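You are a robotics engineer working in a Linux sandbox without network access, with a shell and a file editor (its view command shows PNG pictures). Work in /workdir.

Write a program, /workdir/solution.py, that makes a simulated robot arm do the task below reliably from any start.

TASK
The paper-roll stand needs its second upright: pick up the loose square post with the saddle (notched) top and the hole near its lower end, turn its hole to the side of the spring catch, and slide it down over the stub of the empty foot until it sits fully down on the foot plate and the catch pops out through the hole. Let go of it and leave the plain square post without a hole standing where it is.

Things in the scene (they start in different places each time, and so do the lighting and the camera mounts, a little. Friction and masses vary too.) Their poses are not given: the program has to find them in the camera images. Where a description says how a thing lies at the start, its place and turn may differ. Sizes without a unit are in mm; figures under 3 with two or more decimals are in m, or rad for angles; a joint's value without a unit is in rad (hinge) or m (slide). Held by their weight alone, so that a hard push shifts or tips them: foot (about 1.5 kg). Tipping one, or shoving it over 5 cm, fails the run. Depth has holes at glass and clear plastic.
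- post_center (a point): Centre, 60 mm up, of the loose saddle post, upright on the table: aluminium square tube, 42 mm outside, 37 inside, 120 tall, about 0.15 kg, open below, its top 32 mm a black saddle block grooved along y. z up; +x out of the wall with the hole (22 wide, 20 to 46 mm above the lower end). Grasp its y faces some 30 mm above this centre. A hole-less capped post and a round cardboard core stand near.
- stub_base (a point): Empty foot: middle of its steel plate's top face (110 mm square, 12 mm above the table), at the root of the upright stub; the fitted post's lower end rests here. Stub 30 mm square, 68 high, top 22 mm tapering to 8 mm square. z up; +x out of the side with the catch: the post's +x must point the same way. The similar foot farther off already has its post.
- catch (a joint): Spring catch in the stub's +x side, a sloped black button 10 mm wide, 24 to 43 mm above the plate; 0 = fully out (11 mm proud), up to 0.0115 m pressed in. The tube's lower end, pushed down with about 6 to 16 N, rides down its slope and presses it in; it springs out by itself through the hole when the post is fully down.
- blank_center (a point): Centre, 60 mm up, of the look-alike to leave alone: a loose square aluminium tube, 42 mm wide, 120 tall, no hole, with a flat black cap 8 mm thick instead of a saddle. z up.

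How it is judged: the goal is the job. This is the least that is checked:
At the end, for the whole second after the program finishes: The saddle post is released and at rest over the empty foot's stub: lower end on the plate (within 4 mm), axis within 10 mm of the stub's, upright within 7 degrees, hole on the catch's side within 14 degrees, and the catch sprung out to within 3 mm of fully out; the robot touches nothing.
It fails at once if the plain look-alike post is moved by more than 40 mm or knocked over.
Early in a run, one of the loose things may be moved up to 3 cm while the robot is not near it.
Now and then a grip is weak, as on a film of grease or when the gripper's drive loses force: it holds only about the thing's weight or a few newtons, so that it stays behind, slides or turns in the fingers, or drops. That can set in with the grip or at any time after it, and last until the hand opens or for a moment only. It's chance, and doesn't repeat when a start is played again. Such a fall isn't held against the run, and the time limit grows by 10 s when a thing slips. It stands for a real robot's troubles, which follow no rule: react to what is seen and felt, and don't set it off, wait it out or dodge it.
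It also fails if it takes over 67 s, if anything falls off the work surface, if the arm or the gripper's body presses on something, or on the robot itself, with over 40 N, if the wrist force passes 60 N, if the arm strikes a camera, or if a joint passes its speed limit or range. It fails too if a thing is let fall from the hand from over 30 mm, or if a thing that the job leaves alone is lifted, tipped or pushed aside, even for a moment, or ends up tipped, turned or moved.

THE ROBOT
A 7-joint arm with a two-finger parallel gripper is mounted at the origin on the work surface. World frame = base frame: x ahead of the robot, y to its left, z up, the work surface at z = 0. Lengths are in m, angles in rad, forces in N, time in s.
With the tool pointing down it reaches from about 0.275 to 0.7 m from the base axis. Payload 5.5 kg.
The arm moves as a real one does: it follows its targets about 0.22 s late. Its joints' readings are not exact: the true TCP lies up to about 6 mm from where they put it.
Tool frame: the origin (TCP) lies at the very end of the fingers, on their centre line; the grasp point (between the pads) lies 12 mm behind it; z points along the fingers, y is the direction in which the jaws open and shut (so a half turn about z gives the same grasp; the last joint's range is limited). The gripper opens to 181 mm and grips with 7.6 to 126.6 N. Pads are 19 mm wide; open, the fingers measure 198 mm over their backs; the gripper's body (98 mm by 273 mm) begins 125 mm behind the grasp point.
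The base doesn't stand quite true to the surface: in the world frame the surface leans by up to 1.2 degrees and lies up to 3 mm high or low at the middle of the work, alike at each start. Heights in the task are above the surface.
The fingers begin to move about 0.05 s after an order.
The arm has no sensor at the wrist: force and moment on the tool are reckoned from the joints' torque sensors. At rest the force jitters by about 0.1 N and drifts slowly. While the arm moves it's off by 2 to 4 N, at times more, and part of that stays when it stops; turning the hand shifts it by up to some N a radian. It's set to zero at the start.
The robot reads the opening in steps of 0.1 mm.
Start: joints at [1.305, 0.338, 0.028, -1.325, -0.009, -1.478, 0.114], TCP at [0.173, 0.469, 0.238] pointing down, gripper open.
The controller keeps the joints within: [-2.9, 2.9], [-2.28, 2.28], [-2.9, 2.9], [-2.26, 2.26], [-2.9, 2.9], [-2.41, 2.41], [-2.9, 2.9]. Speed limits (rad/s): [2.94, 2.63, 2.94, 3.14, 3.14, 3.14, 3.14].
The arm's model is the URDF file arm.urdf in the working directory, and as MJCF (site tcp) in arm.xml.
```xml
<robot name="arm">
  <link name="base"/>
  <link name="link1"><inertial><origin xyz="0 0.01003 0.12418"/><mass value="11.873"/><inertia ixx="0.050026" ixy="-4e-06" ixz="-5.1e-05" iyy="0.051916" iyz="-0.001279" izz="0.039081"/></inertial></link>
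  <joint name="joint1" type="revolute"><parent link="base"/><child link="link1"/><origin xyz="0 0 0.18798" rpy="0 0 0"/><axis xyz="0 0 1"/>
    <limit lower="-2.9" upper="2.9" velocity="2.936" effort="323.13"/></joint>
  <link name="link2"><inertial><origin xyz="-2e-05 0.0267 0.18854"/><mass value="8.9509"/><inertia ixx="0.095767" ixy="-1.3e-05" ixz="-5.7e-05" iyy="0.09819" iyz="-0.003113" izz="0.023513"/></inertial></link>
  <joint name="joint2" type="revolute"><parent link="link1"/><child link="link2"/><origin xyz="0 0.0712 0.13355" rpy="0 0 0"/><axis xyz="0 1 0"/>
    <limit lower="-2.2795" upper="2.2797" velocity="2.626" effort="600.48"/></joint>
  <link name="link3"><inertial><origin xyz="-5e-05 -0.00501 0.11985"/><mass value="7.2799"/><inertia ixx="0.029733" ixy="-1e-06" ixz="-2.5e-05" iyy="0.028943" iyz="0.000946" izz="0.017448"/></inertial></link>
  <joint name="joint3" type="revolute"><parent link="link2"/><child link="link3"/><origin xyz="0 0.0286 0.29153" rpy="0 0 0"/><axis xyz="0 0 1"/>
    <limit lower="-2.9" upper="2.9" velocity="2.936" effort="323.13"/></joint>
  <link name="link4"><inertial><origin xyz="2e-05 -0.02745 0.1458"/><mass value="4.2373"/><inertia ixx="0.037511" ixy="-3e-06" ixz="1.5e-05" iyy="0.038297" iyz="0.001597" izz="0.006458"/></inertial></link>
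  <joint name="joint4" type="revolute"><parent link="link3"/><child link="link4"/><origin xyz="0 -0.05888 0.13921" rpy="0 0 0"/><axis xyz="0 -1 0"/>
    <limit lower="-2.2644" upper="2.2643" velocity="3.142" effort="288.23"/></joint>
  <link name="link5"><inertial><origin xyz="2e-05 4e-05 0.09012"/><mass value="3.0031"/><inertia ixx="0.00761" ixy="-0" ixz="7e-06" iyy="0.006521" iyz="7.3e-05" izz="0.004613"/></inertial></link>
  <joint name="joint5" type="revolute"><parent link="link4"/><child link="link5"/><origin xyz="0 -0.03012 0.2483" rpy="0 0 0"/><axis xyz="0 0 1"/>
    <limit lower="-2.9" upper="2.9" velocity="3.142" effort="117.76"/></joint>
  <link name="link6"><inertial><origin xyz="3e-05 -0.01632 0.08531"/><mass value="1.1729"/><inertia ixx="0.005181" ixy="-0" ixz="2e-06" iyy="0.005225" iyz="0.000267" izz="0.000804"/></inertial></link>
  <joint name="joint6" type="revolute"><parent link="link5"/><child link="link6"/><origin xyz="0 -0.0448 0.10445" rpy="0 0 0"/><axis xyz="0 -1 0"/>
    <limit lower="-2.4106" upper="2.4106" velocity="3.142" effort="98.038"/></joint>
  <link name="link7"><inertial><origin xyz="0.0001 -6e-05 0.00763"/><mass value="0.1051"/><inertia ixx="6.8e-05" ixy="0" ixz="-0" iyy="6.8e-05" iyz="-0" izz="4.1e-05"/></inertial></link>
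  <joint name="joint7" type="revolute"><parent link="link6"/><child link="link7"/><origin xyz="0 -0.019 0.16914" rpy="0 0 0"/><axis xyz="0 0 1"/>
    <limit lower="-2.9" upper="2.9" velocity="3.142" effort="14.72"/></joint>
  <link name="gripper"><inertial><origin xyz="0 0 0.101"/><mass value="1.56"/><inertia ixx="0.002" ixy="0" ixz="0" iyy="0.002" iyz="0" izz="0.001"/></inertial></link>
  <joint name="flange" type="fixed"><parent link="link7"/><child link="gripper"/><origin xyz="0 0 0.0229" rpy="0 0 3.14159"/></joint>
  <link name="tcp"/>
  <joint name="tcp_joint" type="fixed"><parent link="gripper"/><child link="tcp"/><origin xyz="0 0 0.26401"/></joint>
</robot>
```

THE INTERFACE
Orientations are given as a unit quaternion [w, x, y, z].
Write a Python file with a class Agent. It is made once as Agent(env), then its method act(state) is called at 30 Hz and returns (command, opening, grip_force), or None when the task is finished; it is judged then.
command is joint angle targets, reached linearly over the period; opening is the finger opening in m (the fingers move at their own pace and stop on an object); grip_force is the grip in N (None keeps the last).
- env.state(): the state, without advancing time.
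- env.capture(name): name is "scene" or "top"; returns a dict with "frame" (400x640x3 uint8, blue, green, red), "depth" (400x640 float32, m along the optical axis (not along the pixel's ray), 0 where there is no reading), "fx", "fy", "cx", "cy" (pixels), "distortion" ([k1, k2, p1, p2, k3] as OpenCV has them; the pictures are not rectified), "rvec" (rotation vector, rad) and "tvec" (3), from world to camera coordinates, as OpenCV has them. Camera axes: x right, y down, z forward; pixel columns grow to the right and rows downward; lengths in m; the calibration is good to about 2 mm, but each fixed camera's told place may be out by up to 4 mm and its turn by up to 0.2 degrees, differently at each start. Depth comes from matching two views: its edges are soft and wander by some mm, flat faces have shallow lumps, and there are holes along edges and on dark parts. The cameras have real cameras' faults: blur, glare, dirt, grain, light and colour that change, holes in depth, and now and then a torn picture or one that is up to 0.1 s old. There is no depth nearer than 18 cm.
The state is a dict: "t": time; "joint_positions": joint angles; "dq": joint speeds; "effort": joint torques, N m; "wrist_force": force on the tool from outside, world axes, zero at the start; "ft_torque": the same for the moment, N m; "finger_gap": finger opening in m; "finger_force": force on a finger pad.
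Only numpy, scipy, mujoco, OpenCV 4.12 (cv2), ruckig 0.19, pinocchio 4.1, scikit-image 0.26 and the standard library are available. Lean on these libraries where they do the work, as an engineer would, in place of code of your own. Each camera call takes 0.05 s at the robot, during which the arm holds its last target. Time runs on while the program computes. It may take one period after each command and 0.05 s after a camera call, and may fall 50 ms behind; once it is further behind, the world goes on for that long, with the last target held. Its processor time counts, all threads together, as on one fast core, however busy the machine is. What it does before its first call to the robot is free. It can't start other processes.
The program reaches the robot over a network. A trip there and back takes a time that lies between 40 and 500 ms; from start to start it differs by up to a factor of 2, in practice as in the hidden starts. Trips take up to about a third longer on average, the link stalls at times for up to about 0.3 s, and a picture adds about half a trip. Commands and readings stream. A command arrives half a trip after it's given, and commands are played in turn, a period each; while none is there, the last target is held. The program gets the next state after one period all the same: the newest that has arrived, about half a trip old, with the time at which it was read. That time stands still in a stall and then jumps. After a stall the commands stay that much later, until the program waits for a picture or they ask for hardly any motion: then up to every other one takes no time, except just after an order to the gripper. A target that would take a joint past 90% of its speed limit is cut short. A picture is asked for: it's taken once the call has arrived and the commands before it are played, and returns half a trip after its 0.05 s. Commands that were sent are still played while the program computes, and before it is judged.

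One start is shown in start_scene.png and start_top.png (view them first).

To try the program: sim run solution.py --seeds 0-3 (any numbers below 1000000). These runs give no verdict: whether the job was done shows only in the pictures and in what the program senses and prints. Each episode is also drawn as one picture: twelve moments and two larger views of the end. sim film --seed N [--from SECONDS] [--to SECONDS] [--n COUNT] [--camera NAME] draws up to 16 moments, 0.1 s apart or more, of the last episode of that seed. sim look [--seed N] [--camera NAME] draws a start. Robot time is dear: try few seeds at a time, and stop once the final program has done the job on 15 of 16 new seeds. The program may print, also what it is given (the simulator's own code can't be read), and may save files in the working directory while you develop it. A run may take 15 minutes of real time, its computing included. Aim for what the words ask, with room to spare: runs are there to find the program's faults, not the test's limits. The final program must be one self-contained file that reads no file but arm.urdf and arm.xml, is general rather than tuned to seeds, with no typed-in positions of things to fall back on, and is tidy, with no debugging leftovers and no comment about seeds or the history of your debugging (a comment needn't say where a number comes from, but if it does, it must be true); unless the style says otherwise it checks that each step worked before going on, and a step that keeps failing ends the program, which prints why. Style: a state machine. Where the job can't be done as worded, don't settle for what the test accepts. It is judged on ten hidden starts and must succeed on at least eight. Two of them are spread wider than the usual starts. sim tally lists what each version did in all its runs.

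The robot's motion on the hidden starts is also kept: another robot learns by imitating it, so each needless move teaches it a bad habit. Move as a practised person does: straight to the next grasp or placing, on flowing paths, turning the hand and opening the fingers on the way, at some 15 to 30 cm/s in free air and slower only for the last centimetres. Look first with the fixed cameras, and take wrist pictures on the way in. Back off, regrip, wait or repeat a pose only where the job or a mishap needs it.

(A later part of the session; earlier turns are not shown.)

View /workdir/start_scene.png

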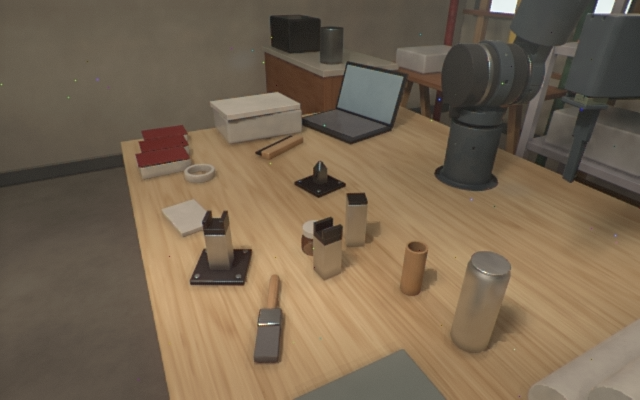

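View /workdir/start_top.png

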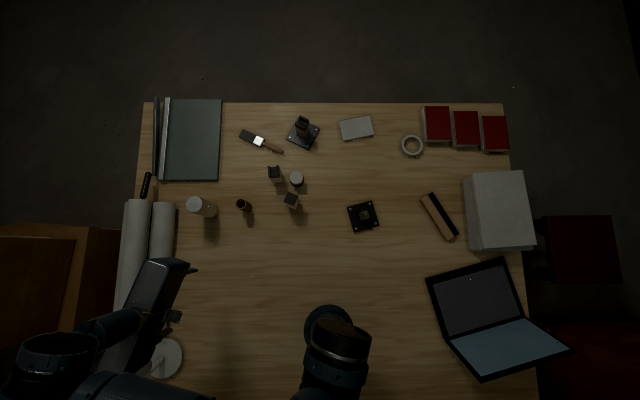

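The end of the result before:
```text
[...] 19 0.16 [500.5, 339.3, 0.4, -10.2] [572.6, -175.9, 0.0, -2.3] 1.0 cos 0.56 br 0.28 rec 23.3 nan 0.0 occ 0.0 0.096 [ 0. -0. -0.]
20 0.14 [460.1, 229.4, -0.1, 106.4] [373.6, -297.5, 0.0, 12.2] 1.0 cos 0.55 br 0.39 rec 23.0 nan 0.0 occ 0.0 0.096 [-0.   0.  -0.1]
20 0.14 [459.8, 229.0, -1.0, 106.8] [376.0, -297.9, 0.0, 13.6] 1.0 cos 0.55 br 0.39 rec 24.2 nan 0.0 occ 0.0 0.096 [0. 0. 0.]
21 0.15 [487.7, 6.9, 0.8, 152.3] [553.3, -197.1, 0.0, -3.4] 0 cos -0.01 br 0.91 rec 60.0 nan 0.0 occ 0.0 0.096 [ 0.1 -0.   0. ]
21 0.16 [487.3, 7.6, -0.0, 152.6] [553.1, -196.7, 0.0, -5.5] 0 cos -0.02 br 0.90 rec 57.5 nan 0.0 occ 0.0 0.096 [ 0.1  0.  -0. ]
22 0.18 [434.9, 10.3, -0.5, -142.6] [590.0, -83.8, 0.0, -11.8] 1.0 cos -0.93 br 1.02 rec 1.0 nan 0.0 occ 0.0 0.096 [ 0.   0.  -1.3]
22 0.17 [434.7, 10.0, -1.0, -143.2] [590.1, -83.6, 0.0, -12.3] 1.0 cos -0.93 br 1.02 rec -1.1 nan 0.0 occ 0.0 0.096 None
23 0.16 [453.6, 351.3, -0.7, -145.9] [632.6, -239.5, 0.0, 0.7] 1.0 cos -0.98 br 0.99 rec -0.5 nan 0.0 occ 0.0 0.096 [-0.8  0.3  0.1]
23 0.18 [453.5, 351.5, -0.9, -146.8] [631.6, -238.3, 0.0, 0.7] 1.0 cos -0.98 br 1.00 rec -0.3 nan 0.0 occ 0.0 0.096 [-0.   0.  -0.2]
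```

```bash
cd /workdir; python - <<'E'
s=open('solution.py').read()
s=s.replace('''            tops = [top for top in uprights([view], GROOVE_FLOOR - 0.004, below)
                    if horizontal_distance(top, self.post.p) < 0.05]
            post = next(iter(saddle_posts([view], tops)), post)
''','''            post = self.refit_post(view, search_nearby(view, self.post))
''')
s=s.replace('''def fit_foot(views''','''def search_nearby(view, post):
    """The frame near a standing post's last one at which its shape explains the most points."""
    points = view.around(post.p, 0.07, post.p[Z] + 0.07, post.p[Z] + POST_HEIGHT + 0.003)
    points = points[::len(points) // 200 + 1]
    steps = np.arange(-9, 10) * 0.004
    shifts = np.array([(x, y, 0) for x, y in product(steps, steps) if np.hypot(x, y) < 0.037])
    candidates = []
    for turn in (0, -0.25, 0.25):
        turned = post.turned(turn)
        distances = saddle_distance(turned.inner((points - shifts[:, None]).reshape(-1, 3)))
        scores = np.exp(-(distances / 0.003) ** 2).reshape(len(shifts), len(points)).sum(axis=1)
        candidates.append((scores.max(), Frame(post.p + shifts[scores.argmax()], turned.R)))
    return max(candidates, key=lambda entry: entry[0])[1]


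def fit_foot(views''')
open('solution.py','w').write(s)
E
sim run dev/wrap.py --seeds 0-3
```

```text
seed 0: ran (31.61 s, 0.35 s of it while the program computed)
  peaks (forces smoothed over 0.04 s; joint_speed as a share of its limit): {'wrist_N': 39.76, 'joint_speed': 0.58}
  printed:
    /workdir/logs/151882_12194.pkl
      survey 0.0-0.7 post [434.4, 154.2, -0.7, -81.8, -0.0] foot [484.1, -198.3, 0.0, 16.4] votes 1.0 herr [0. 0.] held None F [-0. -0.  0.] q37 [0.03 0.11] op 0.181
      align 3.2-3.9 post [434.5, 154.2, -0.4, -82.2, -0.0] foot [484.1, -198.3, 0.0, 16.4] votes 2.0 herr [-4.2  3.1] held None F [-1. -9. -2.] q37 [0.   1.89] op 0.096
      aim 8.0-8.6 post [485.9, -190.2, 93.3, 15.0, -0.0] foot [484.0, -198.3, 0.0, 16.4] votes 2.0 herr [-4.2  3.1] held [-1.0, 4.0, -81.8, -1.4, 0.1] F [ 2. -3. -1.] q37 [ 0.   -0.54] op 0.0
     11.2 s: the post is 3 mm above the plate
      check 10.6-11.2 post [482.8, -198.8, 15.1, 15.8, -0.0] foot [484.0, -198.3, 0.0, 16.4] votes 2.0 herr [-4.2  3.1] held [-1.9, 4.2, -77.7, -2.0, 0.1] F [ 2. -2. -2.] q37 [ 0.   -0.58] op 0.0
      regrip 11.2-12.7 post [484.7, -198.6, 15.4, 15.2, -0.0] foot [484.0, -198.3, 0.0, 16.4] votes 2.0 herr [-4.2  3.1] held [-0.1, 3.9, -77.4, -2.5, 0.1] F [ 2. -1. -1.] q37 [ 0.   -0.58] op 0.0
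     14.0 s: the post is 11 mm above the plate
      check 13.4-14.0 post [485.2, -197.8, 23.5, 16.3, -0.0] foot [484.0, -198.3, 0.0, 16.4] votes 2.0 herr [-4.2  3.1] held [0.2, 4.1, -67.8, -2.5, 0.2] F [ 0. -1. 36.] q37 [ 0.  -0.6] op 0.0
      regrip 14.0-15.9 post [485.9, -197.6, 24.5, 17.9, -0.0] foot [484.0, -198.3, 0.0, 16.4] votes 2.0 herr [-4.2  3.1] held [2.0, 3.9, -76.8, -1.0, 0.1] F [ 1. -3. -2.] q37 [ 0.  -0.6] op 0.0
     17.9 s: the post is 13 mm above the plate
      check 17.3-17.9 post [482.0, -197.9, 24.7, 16.1, -0.0] foot [484.0, -198.3, 0.0, 16.4] votes 2.0 herr [-4.2  3.1] held [0.5, 4.4, -74.9, -1.3, 0.1] F [ 1. -1. -4.] q37 [ 0.   -0.58] op 0.0
      regrip 17.9-19.5 post [481.5, -198.4, 24.7, 13.7, -0.0] foot [484.0, -198.3, 0.0, 16.4] votes 2.0 herr [-4.2  3.1] held [-0.5, 4.4, -78.0, -3.6, 0.1] F [ 2. -2. -3.] q37 [ 0.   -0.58] op 0.0
     21.5 s: the post is 14 mm above the plate
      check 20.9-21.5 post [481.8, -199.7, 25.5, 14.7, -0.0] foot [484.0, -198.3, 0.0, 16.4] votes 2.0 herr [-4.2  3.1] held [-1.8, 3.9, -75.7, -5.2, 0.0] F [  2.   0. -13.] q37 [ 0.   -0.62] op 0.0
      regrip 21.5-23.1 post [481.9, -199.8, 26.8, 14.7, -0.0] foot [484.0, -198.3, 0.0, 16.4] votes 2.0 herr [-4.2  3.1] held [-3.6, 4.1, -77.2, -5.4, 0.2] F [ 3. -2. -2.] q37 [ 0.   -0.62] op 0.0
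     25.1 s: the post is 14 mm above the plate
      check 24.4-25.1 post [481.7, -198.4, 25.5, 15.9, -0.0] foot [484.0, -198.3, 0.0, 16.4] votes 2.0 herr [-4.2  3.1] held [-5.1, 4.4, -76.1, -5.9, 0.1] F [  1.  -2. -14.] q37 [ 0.   -0.65] op 0.0
      regrip 25.1-26.6 post [480.8, -198.5, 25.3, 16.9, -0.0] foot [484.0, -198.3, 0.0, 16.4] votes 2.0 herr [-4.2  3.1] held [-7.0, 4.9, -78.3, -4.9, 0.2] F [ 2. -2.  1.] q37 [ 0.   -0.65] op 0.0
     28.6 s: the post is 12 mm above the plate
      check 28.0-28.6 post [480.7, -199.2, 23.8, 19.8, -0.0] foot [484.0, -198.3, 0.0, 16.4] votes 2.0 herr [-4.2  3.1] held [-8.8, 4.7, -77.3, -1.3, 0.1] F [  4.  -2. -14.] q37 [ 0.   -0.64] op 0.0
      regrip 28.6-30.1 post [481.9, -200.8, 26.4, 16.7, -0.0] foot [484.0, -198.3, 0.0, 16.4] votes 2.0 herr [-4.2  3.1] held [-11.5, 5.3, -77.5, -4.6, 0.4] F [ 3. -0. 14.] q37 [ 0.   -0.64] op 0.0
    Stopped: 'insert' was tried 6 times without success.
seed 1: ran (15.57 s, 0.29 s of it while the program computed)
  peaks (forces smoothed over 0.04 s; joint_speed as a share of its limit): {'wrist_N': 15.47, 'joint_speed': 0.43}
  printed:
    /workdir/logs/151882_12196.pkl
      survey 0.0-0.8 post [652.7, 161.1, 0.7, 127.3, -0.0] foot [613.0, -168.7, 0.0, -15.6] votes 1.0 herr [0. 0.] held None F [0. 0. 0.] q37 [0.03 0.11] op 0.181
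      align 3.9-4.6 post [653.2, 161.2, 0.7, 127.3, -0.0] foot [613.0, -168.7, 0.0, -15.6] votes 2.0 herr [-0.3  3.5] held None F [ 1.  3. -0.] q37 [ 0.  -1.9] op 0.096
      aim 9.0-9.7 post [612.4, -163.0, 94.0, -12.8, -0.0] foot [613.6, -169.0, 0.0, -15.6] votes 2.0 herr [-0.3  3.5] held [0.7, 3.3, -80.4, 2.8, 0.0] F [-3.  2. -0.] q37 [-0.    0.11] op 0.0
      check 11.7-12.4 post [614.7, -169.5, 12.5, -15.0, -0.0] foot [613.6, -169.0, 0.0, -15.6] votes 2.0 herr [-0.3  3.5] held [1.2, 2.9, -79.6, 3.4, 0.1] F [-2.  1. 16.] q37 [-0.    0.15] op 0.0
     14.2 s: the post is seated, its hole at the catch
      release 12.4-14.2 post [614.7, -169.5, 12.5, -15.0, -0.0] foot [613.6, -169.0, 0.0, -15.6] votes 2.0 herr [-0.3  3.5] held None F [-4.  3. -1.] q37 [-0.    0.15] op 0.066
seed 2: ran (15.93 s, 0.28 s of it while the program computed)
  peaks (forces smoothed over 0.04 s; joint_speed as a share of its limit): {'wrist_N': 25.28, 'joint_speed': 0.26}
  printed:
    /workdir/logs/151882_12200.pkl
      survey 0.0-0.9 post [543.4, 321.1, 0.5, 97.6, -0.0] foot [552.6, -165.4, 0.0, 23.3] votes 1.0 herr [0. 0.] held None F [ 0. -0. -0.] q37 [0.03 0.11] op 0.181
      align 3.3-4.0 post [543.7, 321.3, 0.5, 98.6, -0.0] foot [552.6, -165.4, 0.0, 23.3] votes 2.0 herr [-3.5  6.5] held None F [ 1. -0.  2.] q37 [-0.   -1.08] op 0.096
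      aim 9.2-9.9 post [545.4, -161.8, 94.6, 24.9, -0.0] foot [561.9, -138.2, 0.0, 22.0] votes 3.0 herr [-3.5  6.5] held [1.5, 8.5, -79.9, 1.5, 0.0] F [-2. -2. -1.] q37 [ 0.  -0.6] op 0.0
      check 12.1-12.8 post [563.8, -139.1, 9.6, 20.7, -0.0] foot [561.9, -138.2, 0.0, 22.0] votes 3.0 herr [-3.5  6.5] held [2.2, 6.9, -82.1, 0.1, 0.1] F [-3.  2. 25.] q37 [ 0.  -0.5] op 0.0
     14.5 s: the post is seated, its hole at the catch
      release 12.8-14.5 post [563.8, -139.1, 9.6, 20.7, -0.0] foot [561.9, -138.2, 0.0, 22.0] votes 3.0 herr [-3.5  6.5] held None F [ 0. -1. -1.] q37 [ 0.   -0.51] op 0.066
seed 3: ran (15.0 s, 0.33 s of it while the program computed)
  peaks (forces smoothed over 0.04 s; joint_speed as a share of its limit): {'wrist_N': 25.18, 'joint_speed': 0.22}
  printed:
    /workdir/logs/151882_12198.pkl
      survey 0.0-0.6 post [662.1, 231.2, -0.6, 92.7, -0.0] foot [634.8, -251.9, 0.0, -8.9] votes 1.0 herr [0. 0.] held None F [-0. -0. -0.] q37 [0.03 0.11] op 0.181
      align 3.6-4.2 post [661.6, 231.3, -0.1, 93.5, -0.0] foot [634.8, -251.9, 0.0, -8.9] votes 2.0 herr [-0.   6.4] held None F [-1.  0. -1.] q37 [-0.  -1.2] op 0.096
      aim 8.8-9.4 post [632.9, -244.3, 96.4, -12.0, -0.0] foot [634.3, -251.9, 0.0, -8.9] votes 2.0 herr [-0.   6.4] held [3.0, 6.7, -78.3, -3.2, 0.0] F [-2. -2. -3.] q37 [ 0.   -0.13] op 0.0
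      check 11.4-12.0 post [634.9, -252.4, 11.1, -5.9, -0.0] foot [634.3, -251.9, 0.0, -8.9] votes 2.0 herr [-0.   6.4] held [2.9, 6.5, -79.2, -0.2, 0.1] F [-0.  4. 21.] q37 [ 0.   -0.19] op 0.0
     13.6 s: the post is seated, its hole at the catch
      release 12.0-13.6 post [634.9, -252.4, 11.1, -5.9, -0.0] foot [634.3, -251.9, 0.0, -8.9] votes 2.0 herr [-0.   6.4] held None F [ 1. -1. -4.] q37 [ 0.  -0.2] op 0.066
seed 0 drawn, picture: /workdir/pics/film_34_0.png
seed 1 drawn, picture: /workdir/pics/film_34_1.png
seed 2 drawn, picture: /workdir/pics/film_34_2.png
seed 3 drawn, picture: /workdir/pics/film_34_3.png
4 run
```

```bash
cd /workdir; cat > dev/log.py <<'E'
import sys,pickle,cv2,numpy as np; sys.path.insert(0,'/workdir')
import solution as S
def read(f):
    out=[]
    with open(f,'rb') as h:
        while True:
            try: out.append(pickle.load(h))
            except EOFError: return out
if __name__=='__main__':
    L=read(sys.argv[1]); t0,t1=map(float,sys.argv[2:4]); step=int(sys.argv[4]) if len(sys.argv)>4 else 3
    shots=[e for e in L if e[0]=='shot']; cams=[S.Camera(e[2]) for e in shots[:2]]
    arm=S.Arm(); arm.surface=S.plane_frame((cams[0].plane+cams[1].plane)/2)
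    for e in [e for e in L if e[0]=='st'][::step]:
        st=e[2]
        if t0<=st['t']<=t1 and e[3] is not None: print(e[1],'%.2f'%st['t'],np.round(e[3][:3]*1e3,1),np.round(arm.hand(st['joint_positions']).p*1e3,1),np.round(st['wrist_force'],1),'%.1f %.1f'%(st['finger_gap']*1e3,st['finger_force']))
    ims=[]
    for e in shots:
        if e[1]=='scene' and e[3]['t']>2:
            u,v=cams[0].project(arm.hand(e[3]['joint_positions']).p[None])[0][0].astype(int)
            im=cv2.resize(np.pad(e[2]['frame'],((100,100),(100,100),(0,0)))[v+65:v+185,u+60:u+140],None,fx=4,fy=4,interpolation=2)
            cv2.putText(im,'%.1f'%e[3]['t'],(5,20),0,.7,(0,255,0),2); ims.append(im)
    ims=ims[:12]
    while len(ims)>6 and len(ims)%6: ims.append(ims[0]*0)
    cv2.imwrite('pics/g.png',np.vstack([np.hstack(ims[i:i+6]) for i in range(0,len(ims),6)]))
E
python dev/log.py logs/151882_12194.pkl 8.5 16
```

View /workdir/pics/g.png

```text
insert 8.71 [ 486.5 -193.8  174. ] [ 487.8 -193.8  175. ] [ 1.5 -2.5 -0.6] 42.0 17.9
insert 8.81 [ 486.4 -195.5  173.4] [ 487.8 -193.9  174.9] [ 1.6 -2.4 -0.7] 42.0 17.9
insert 8.91 [ 486.2 -198.9  171.7] [ 487.4 -193.8  174.6] [ 1.9 -2.5 -0.8] 42.0 17.9
insert 9.01 [ 486.  -201.4  168.8] [ 486.8 -193.7  174.2] [ 1.1 -3.1 -0.7] 42.0 17.9
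insert 9.11 [ 486.  -201.8  164.7] [ 486.6 -193.9  174.1] [ 1.1 -3.3 -1.2] 42.0 17.9
insert 9.21 [ 486.  -201.8  159.5] [ 486.8 -195.2  173.7] [ 1.6 -2.8 -0.4] 42.0 17.9
insert 9.31 [ 486.  -201.8  153.1] [ 486.6 -197.7  172.4] [ 2.1 -2.6 -0.3] 42.0 17.9
insert 9.41 [ 486.  -201.8  146.1] [ 486.3 -200.4  169.9] [ 2.  -2.  -1.7] 42.0 17.9
insert 9.51 [ 486.  -201.8  139.1] [ 486.  -201.7  166.3] [ 3.5 -2.7 -3. ] 42.0 17.9
insert 9.61 [ 486.  -201.8  132.2] [ 486.  -202.1  161.6] [ 1.9 -3.2 -1.3] 42.0 17.9
insert 9.71 [ 486.  -201.8  125.2] [ 486.  -202.1  155.9] [ 1.9 -3.9 -1.9] 42.0 17.9
insert 9.81 [ 486.  -201.8  118.2] [ 486.  -202.   149.4] [ 3.2 -3.5 -0.5] 42.0 17.9
insert 9.91 [ 486.  -201.8  111.3] [ 485.9 -202.   142.6] [ 2.4 -2.8  0.7] 42.0 17.9
insert 10.01 [ 486.  -201.8  105.3] [ 486.  -202.   135.6] [ 0.8 -3.4 -2. ] 42.0 17.9
insert 10.11 [ 486.  -201.8  100.4] [ 486.  -202.   128.7] [ 2.  -0.5  0.3] 42.0 17.9
insert 10.21 [ 486.  -201.8   96.7] [ 486.2 -202.   121.8] [ 2.9 -2.2  4.3] 42.0 17.9
insert 10.31 [ 486.  -201.8   94.2] [ 486.3 -202.4  115.3] [ 4.3 -2.3  1.8] 42.0 17.9
insert 10.41 [ 486.  -201.8   92.9] [ 486.1 -202.3  108.8] [ 4.5 -0.7  0.8] 42.0 17.9
insert 10.51 [ 486.  -201.8   92.6] [ 486.  -202.2  103.3] [4.6 0.3 0.5] 42.0 17.9
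check 10.61 [ 486.  -201.8   92.6] [ 485.9 -202.2   99.1] [ 5.7 -0.9  1. ] 42.0 17.9
check 10.71 [ 486.  -201.8   92.6] [ 485.9 -202.1   96. ] [ 5.8 -1.2  1.3] 42.0 17.9
check 10.81 [ 486.  -201.8   92.6] [ 485.7 -202.1   94.1] [ 1.2 -2.4 -0.3] 42.0 17.9
regrip 11.27 [ 486.  -201.8   92.6] [ 485.8 -202.2   92.8] [ 1.7 -1.7 -1.7] 42.0 17.9
regrip 11.37 [ 486.  -201.8   92.7] [ 485.8 -202.3   92.8] [ 1.4 -1.7 -1.6] 42.0 17.9
regrip 11.47 [ 486.  -201.8   93.1] [ 485.8 -202.3   92.8] [ 1.3 -1.5 -0.7] 42.8 0.0
regrip 11.57 [ 486.  -201.8   93.1] [ 485.8 -202.3   92.8] [ 1.7 -1.5 -0.6] 58.5 0.0
regrip 11.67 [ 486.  -201.8   93.1] [ 485.8 -202.3   92.8] [ 1.5 -1.7 -0.6] 65.1 0.0
regrip 11.77 [ 486.  -201.8   93.1] [ 485.8 -202.3   92.8] [ 1.6 -1.6 -0.7] 65.9 0.0
regrip 11.87 [ 486.  -201.8   93.1] [ 485.8 -202.3   92.8] [ 1.5 -1.7 -0.6] 66.0 0.0
regrip 11.97 [ 486.  -201.8   93.1] [ 485.8 -202.3   92.8] [ 1.6 -1.4 -0.7] 62.5 0.0
regrip 12.07 [ 486.  -201.8   93.1] [ 485.8 -202.3   92.8] [ 1.9 -1.8 -0.7] 44.1 0.0
regrip 12.17 [ 486.  -201.8   93.1] [ 485.8 -202.3   92.8] [ 1.6 -1.6 -0.7] 42.0 17.9
regrip 12.27 [ 486.  -201.8   93.1] [ 485.8 -202.3   92.8] [ 1.5 -1.8 -0.8] 42.0 17.9
insert 12.37 [ 486.  -201.8   93.1] [ 485.8 -202.3   92.8] [ 1.7 -1.4 -0.6] 42.0 17.9
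insert 12.82 [ 485.7 -201.9   93. ] [ 485.8 -202.3   92.8] [ 1.7 -1.3 -0.7] 42.0 17.9
insert 12.93 [ 485.2 -202.    92.2] [ 485.8 -202.3   92.8] [ 1.6 -1.3 -0.7] 42.0 17.9
insert 13.03 [ 485.2 -202.    90.7] [ 485.8 -202.3   92.8] [ 1.7 -1.5 -0.7] 42.0 17.9
insert 13.12 [ 485.2 -202.    89.1] [ 485.8 -202.3   92.8] [ 1.7 -1.4 -0.6] 42.0 17.9
insert 13.22 [ 485.2 -202.    88.3] [ 486.  -202.1   92.8] [ 1.6 -2.8  1.5] 42.0 17.9
insert 13.32 [ 485.2 -202.    88.2] [ 486.1 -201.8   92.8] [ 0.3 -3.9  3.1] 42.0 17.9
check 13.43 [ 485.2 -202.    88.2] [ 485.7 -201.7   92.6] [ 1.9 -2.5 26.9] 42.0 18.0
check 13.53 [ 485.2 -202.    88.2] [ 485.9 -201.8   92.2] [-0.6 -0.1 33.8] 42.0 18.0
regrip 13.62 [ 485.2 -202.    88.2] [ 486.  -201.8   91.7] [ 0.5 -1.5 33. ] 41.9 18.0
regrip 14.17 [ 485.2 -202.    88.2] [ 486.  -201.8   91.3] [-0.1 -0.7 36. ] 41.9 18.0
regrip 14.27 [ 485.2 -202.    88.7] [ 486.  -201.8   91.3] [-0.3 -1.  36. ] 41.9 18.0
regrip 14.37 [ 485.2 -202.    91.7] [ 485.7 -201.6   90.9] [ 1.9 -2.2  0.8] 45.5 0.0
regrip 14.47 [ 485.2 -202.    96.5] [ 484.5 -201.3   89.7] [ 1.9 -3.2 -0.5] 61.5 0.0
regrip 14.57 [ 485.2 -202.   100.4] [ 485.  -201.4   89. ] [ 1.4 -3.4 -0.6] 65.5 0.0
regrip 14.67 [ 485.2 -202.   101.5] [ 485.  -201.4   88.9] [ 1.8 -3.4 -0.7] 65.9 0.0
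regrip 14.77 [ 485.2 -202.   101.5] [ 484.8 -201.3   88.9] [ 3.1 -3.  -0.5] 66.0 0.0
regrip 14.87 [ 485.2 -202.   101.5] [ 481.  -200.3   89.3] [ 1.5 -2.9 -1.6] 66.0 0.0
regrip 14.97 [ 485.2 -202.   101.5] [ 481.9 -200.8   93.4] [ 2.  -2.2 -1.1] 66.0 0.0
regrip 15.07 [ 485.2 -202.   101.5] [ 484.  -201.6   97.9] [ 1.7 -2.6 -0.2] 66.0 0.0
regrip 15.17 [ 485.2 -202.   101.5] [ 484.6 -201.9  100.1] [ 0.2 -2.8 -0.3] 62.5 0.0
regrip 15.27 [ 485.2 -202.   101.5] [ 484.7 -201.9  100.8] [ 1.  -2.9 -0.1] 44.1 0.0
regrip 15.37 [ 485.2 -202.   101.5] [ 484.8 -201.9  100.9] [ 1.1 -2.9 -1.6] 41.9 18.0
regrip 15.47 [ 485.2 -202.   101.5] [ 484.9 -202.   101. ] [ 1.  -3.  -1.8] 41.9 18.0
insert 15.57 [ 485.2 -202.   101.5] [ 484.9 -202.   101.1] [ 0.9 -3.3 -1.8] 41.9 18.0
```

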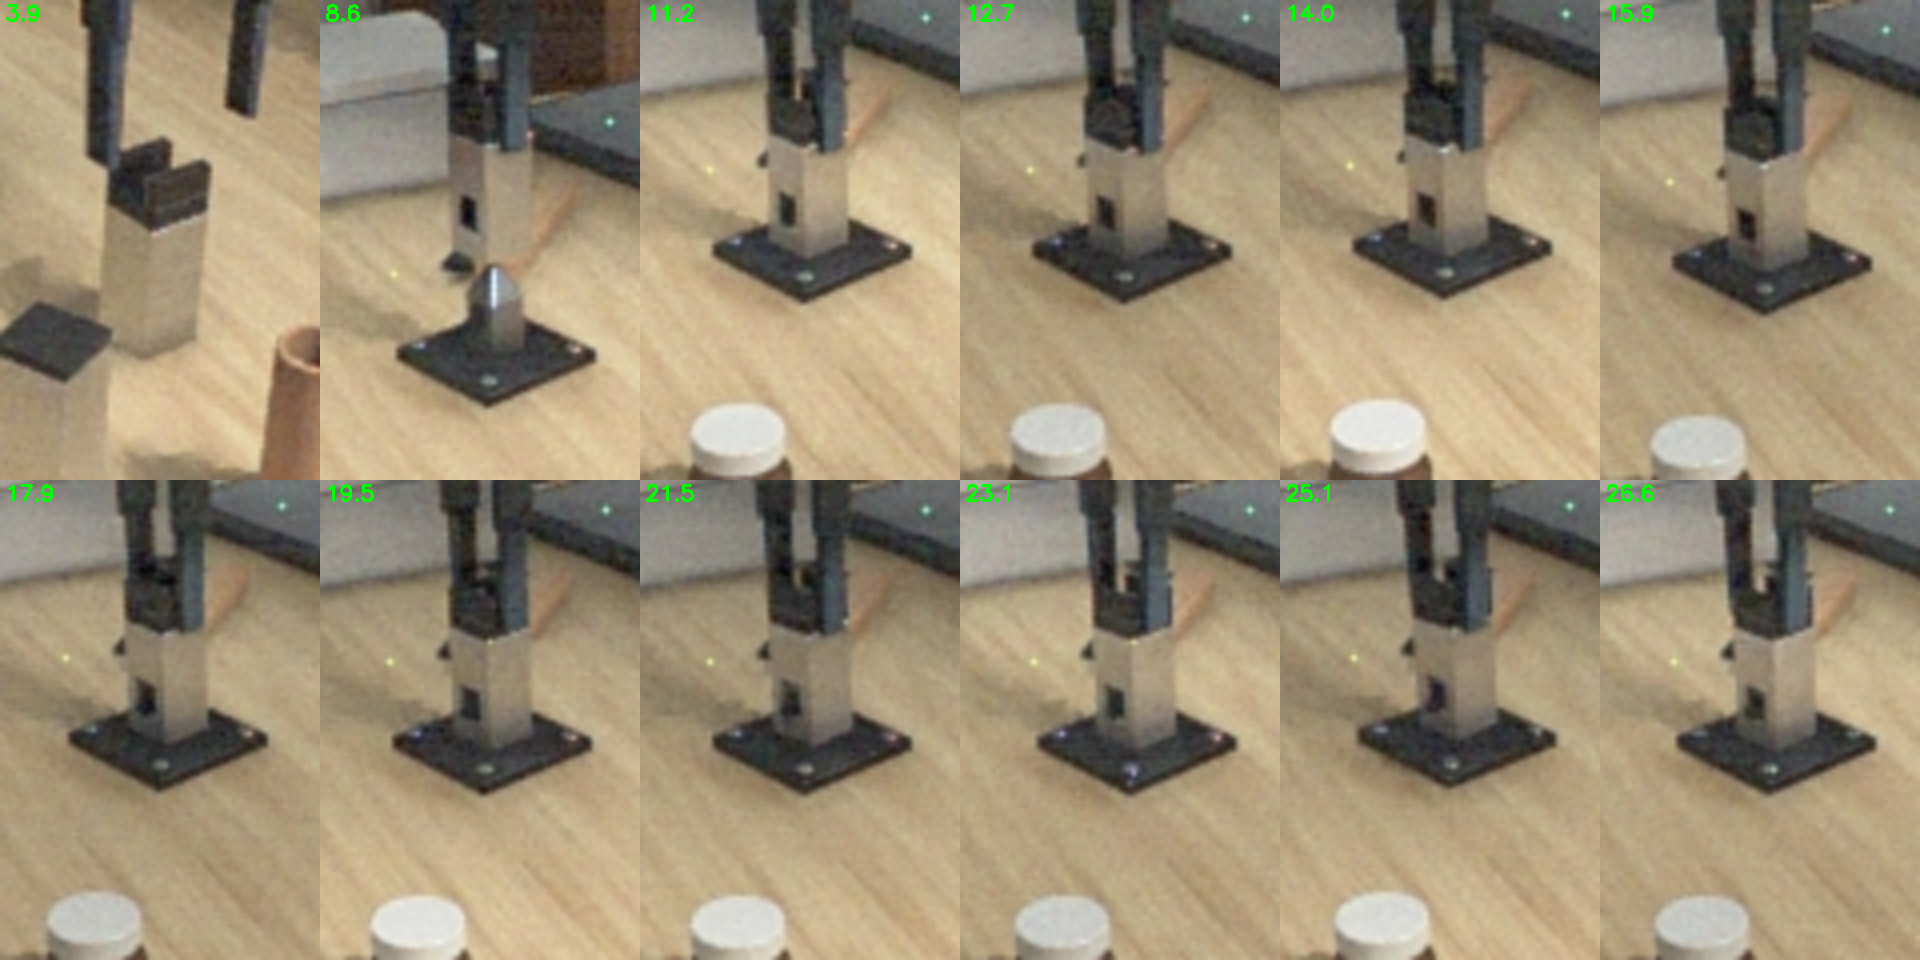

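```bash
cd /workdir; python - <<'E'
s=open('solution.py').read()
s=s.replace('''GROOVE_HALF, GROOVE_FLOOR = 0.012, 0.102
''','''SADDLE_BOTTOM, GROOVE_HALF, GROOVE_FLOOR = 0.088, 0.012, 0.102
''')
s=s.replace('''def find_fallen(''','''def saddle_edge(view, post, low, high):
    """How far up its axis the post lies from a frame, by the edge under its black saddle.

    Returns None if no such edge is seen between the offsets low and high.
    """
    eye = post.inner(view.camera.frame.p)
    across = np.arange(-8, 9) * 0.002
    columns = []
    for axis in (X, Y):
        if abs(eye[axis]) > 0.35 * np.hypot(eye[X], eye[Y]):
            wall = np.full(len(across), np.copysign(POST_HALF, eye[axis]))
            columns.append(np.column_stack([wall, across] if axis == X else [across, wall]))
    columns = np.vstack(columns)
    span = 10
    offsets = np.arange(low - span * 0.001, high + span * 0.001, 0.001)
    grid = np.column_stack([np.repeat(columns, len(offsets), axis=0),
                            np.tile(SADDLE_BOTTOM + offsets, len(columns))])
    grey, behind = (a.reshape(len(columns), -1) for a in view.sample(post.outer(grid)))
    hidden = ndimage.maximum_filter(np.abs(behind) > 0.007, (3, 1))

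    edges = []
    for brightness, unusable in zip(np.log(grey + 5), hidden):
        windows = np.lib.stride_tricks.sliding_window_view(brightness, 2 * span + 1)
        metal, black = windows[:, :span - 3].min(axis=1), windows[:, span + 3:].max(axis=1)
        blocked = ndimage.uniform_filter1d(unusable * 1.0, 2 * span + 1)[span:-span] > 0.3
        contrast = np.where(blocked, 0, metal - black)
        at = int(contrast.argmax())
        if contrast[at] > 0.15:
            level = np.exp([windows[at, :span - 3].mean(), windows[at, span + 3:].mean()])
            share = np.clip((np.exp(windows[at]) - level[1]) / (level[0] - level[1]), 0, 1)
            edges.append(offsets[at] + (share.sum() - 0.5) * 0.001)
    if len(edges) < 3:
        return None
    return np.median(edges)


def find_fallen(''')
open('solution.py','w').write(s)
E
cat > dev/t6.py <<'E'
from common import *
sys.path.insert(0,'/workdir')
import solution as S,time
from log import read
class E:
    def __init__(s,d): s.d=d
    def state(s): return st
    def capture(s,n): return s.d[n=='top']
st=dict(t=0,joint_positions=np.array([1.305,.338,.028,-1.325,-.009,-1.478,.114]),finger_gap=.18,wrist_force=np.zeros(3))
r=[]
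for i in range(len(fs)):
  d=load(i)
  for k in(0,2):
    a=S.Agent(E(d[k:k+2])); a.act(st); a.act(st)
    v=S.View(a.cameras['scene'],d[k]); p=a.post; p.p[2]=0
    t=time.process_time(); e=S.saddle_edge(v,p,-.03,.05); r.append(np.nan if e is None else e*1e3)
print(np.round(r,1),np.nanmean(r),np.nanstd(r),time.process_time()-t)
for f,P in (('12194',(484,-198.3,16)),('12196',(614.5,-169.5,-15)),('12200',(563.5,-139,21)),('12198',(634.9,-252.4,-7))):
    sh=[e for e in read('logs/151882_%s.pkl'%f) if e[0]=='shot' and e[1]=='scene']; c=S.Camera(sh[0][2]); r=[]
    for e in sh[3:]:
        v=S.View(c,e[2]); g=S.Frame((P[0]/1e3,P[1]/1e3,.012),S.rotation(np.radians(P[2])))
        p=S.fit(S.capped_distance,[v.around(g.p,.045,.024,.08)],g,move_axes=(0,1))[0]; r.append(S.saddle_edge(v,p,-.03,.05))
    print([None if x is None else round(x*1e3,1) for x in r])
E
OMP_NUM_THREADS=1 python dev/t6.py | sed 's/np.float64//g'
```

```text
[1.1 1.5 1.5 1.4 1.2 0.9 0.9 0.7 0.6 1.  2.1 1.4 0.7 0.5 1.8 1.6 1.  1.2
 0.6 0.7 0.8 0.7 1.3 1.4 1.2 0.3 2.5 2.6 0.8 0.9 0.8 0.7 0.4 0.4 1.1 1.2
 0.4 0.5 1.1 0.9 1.  0.6 1.  1.1 1.1 1.2 0.9 1. ] 1.046658776157252 0.4835348056689071 0.001922100000001592
[(2.9), (0.1), (0.5), (1.1), (2.8), (0.9), (4.8), (1.6), (5.8), (0.8), (4.0), (0.4)]
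[(-13.8), (0.7)]
[(0.4), (0.7)]
[(-9.9), (2.2)]
```

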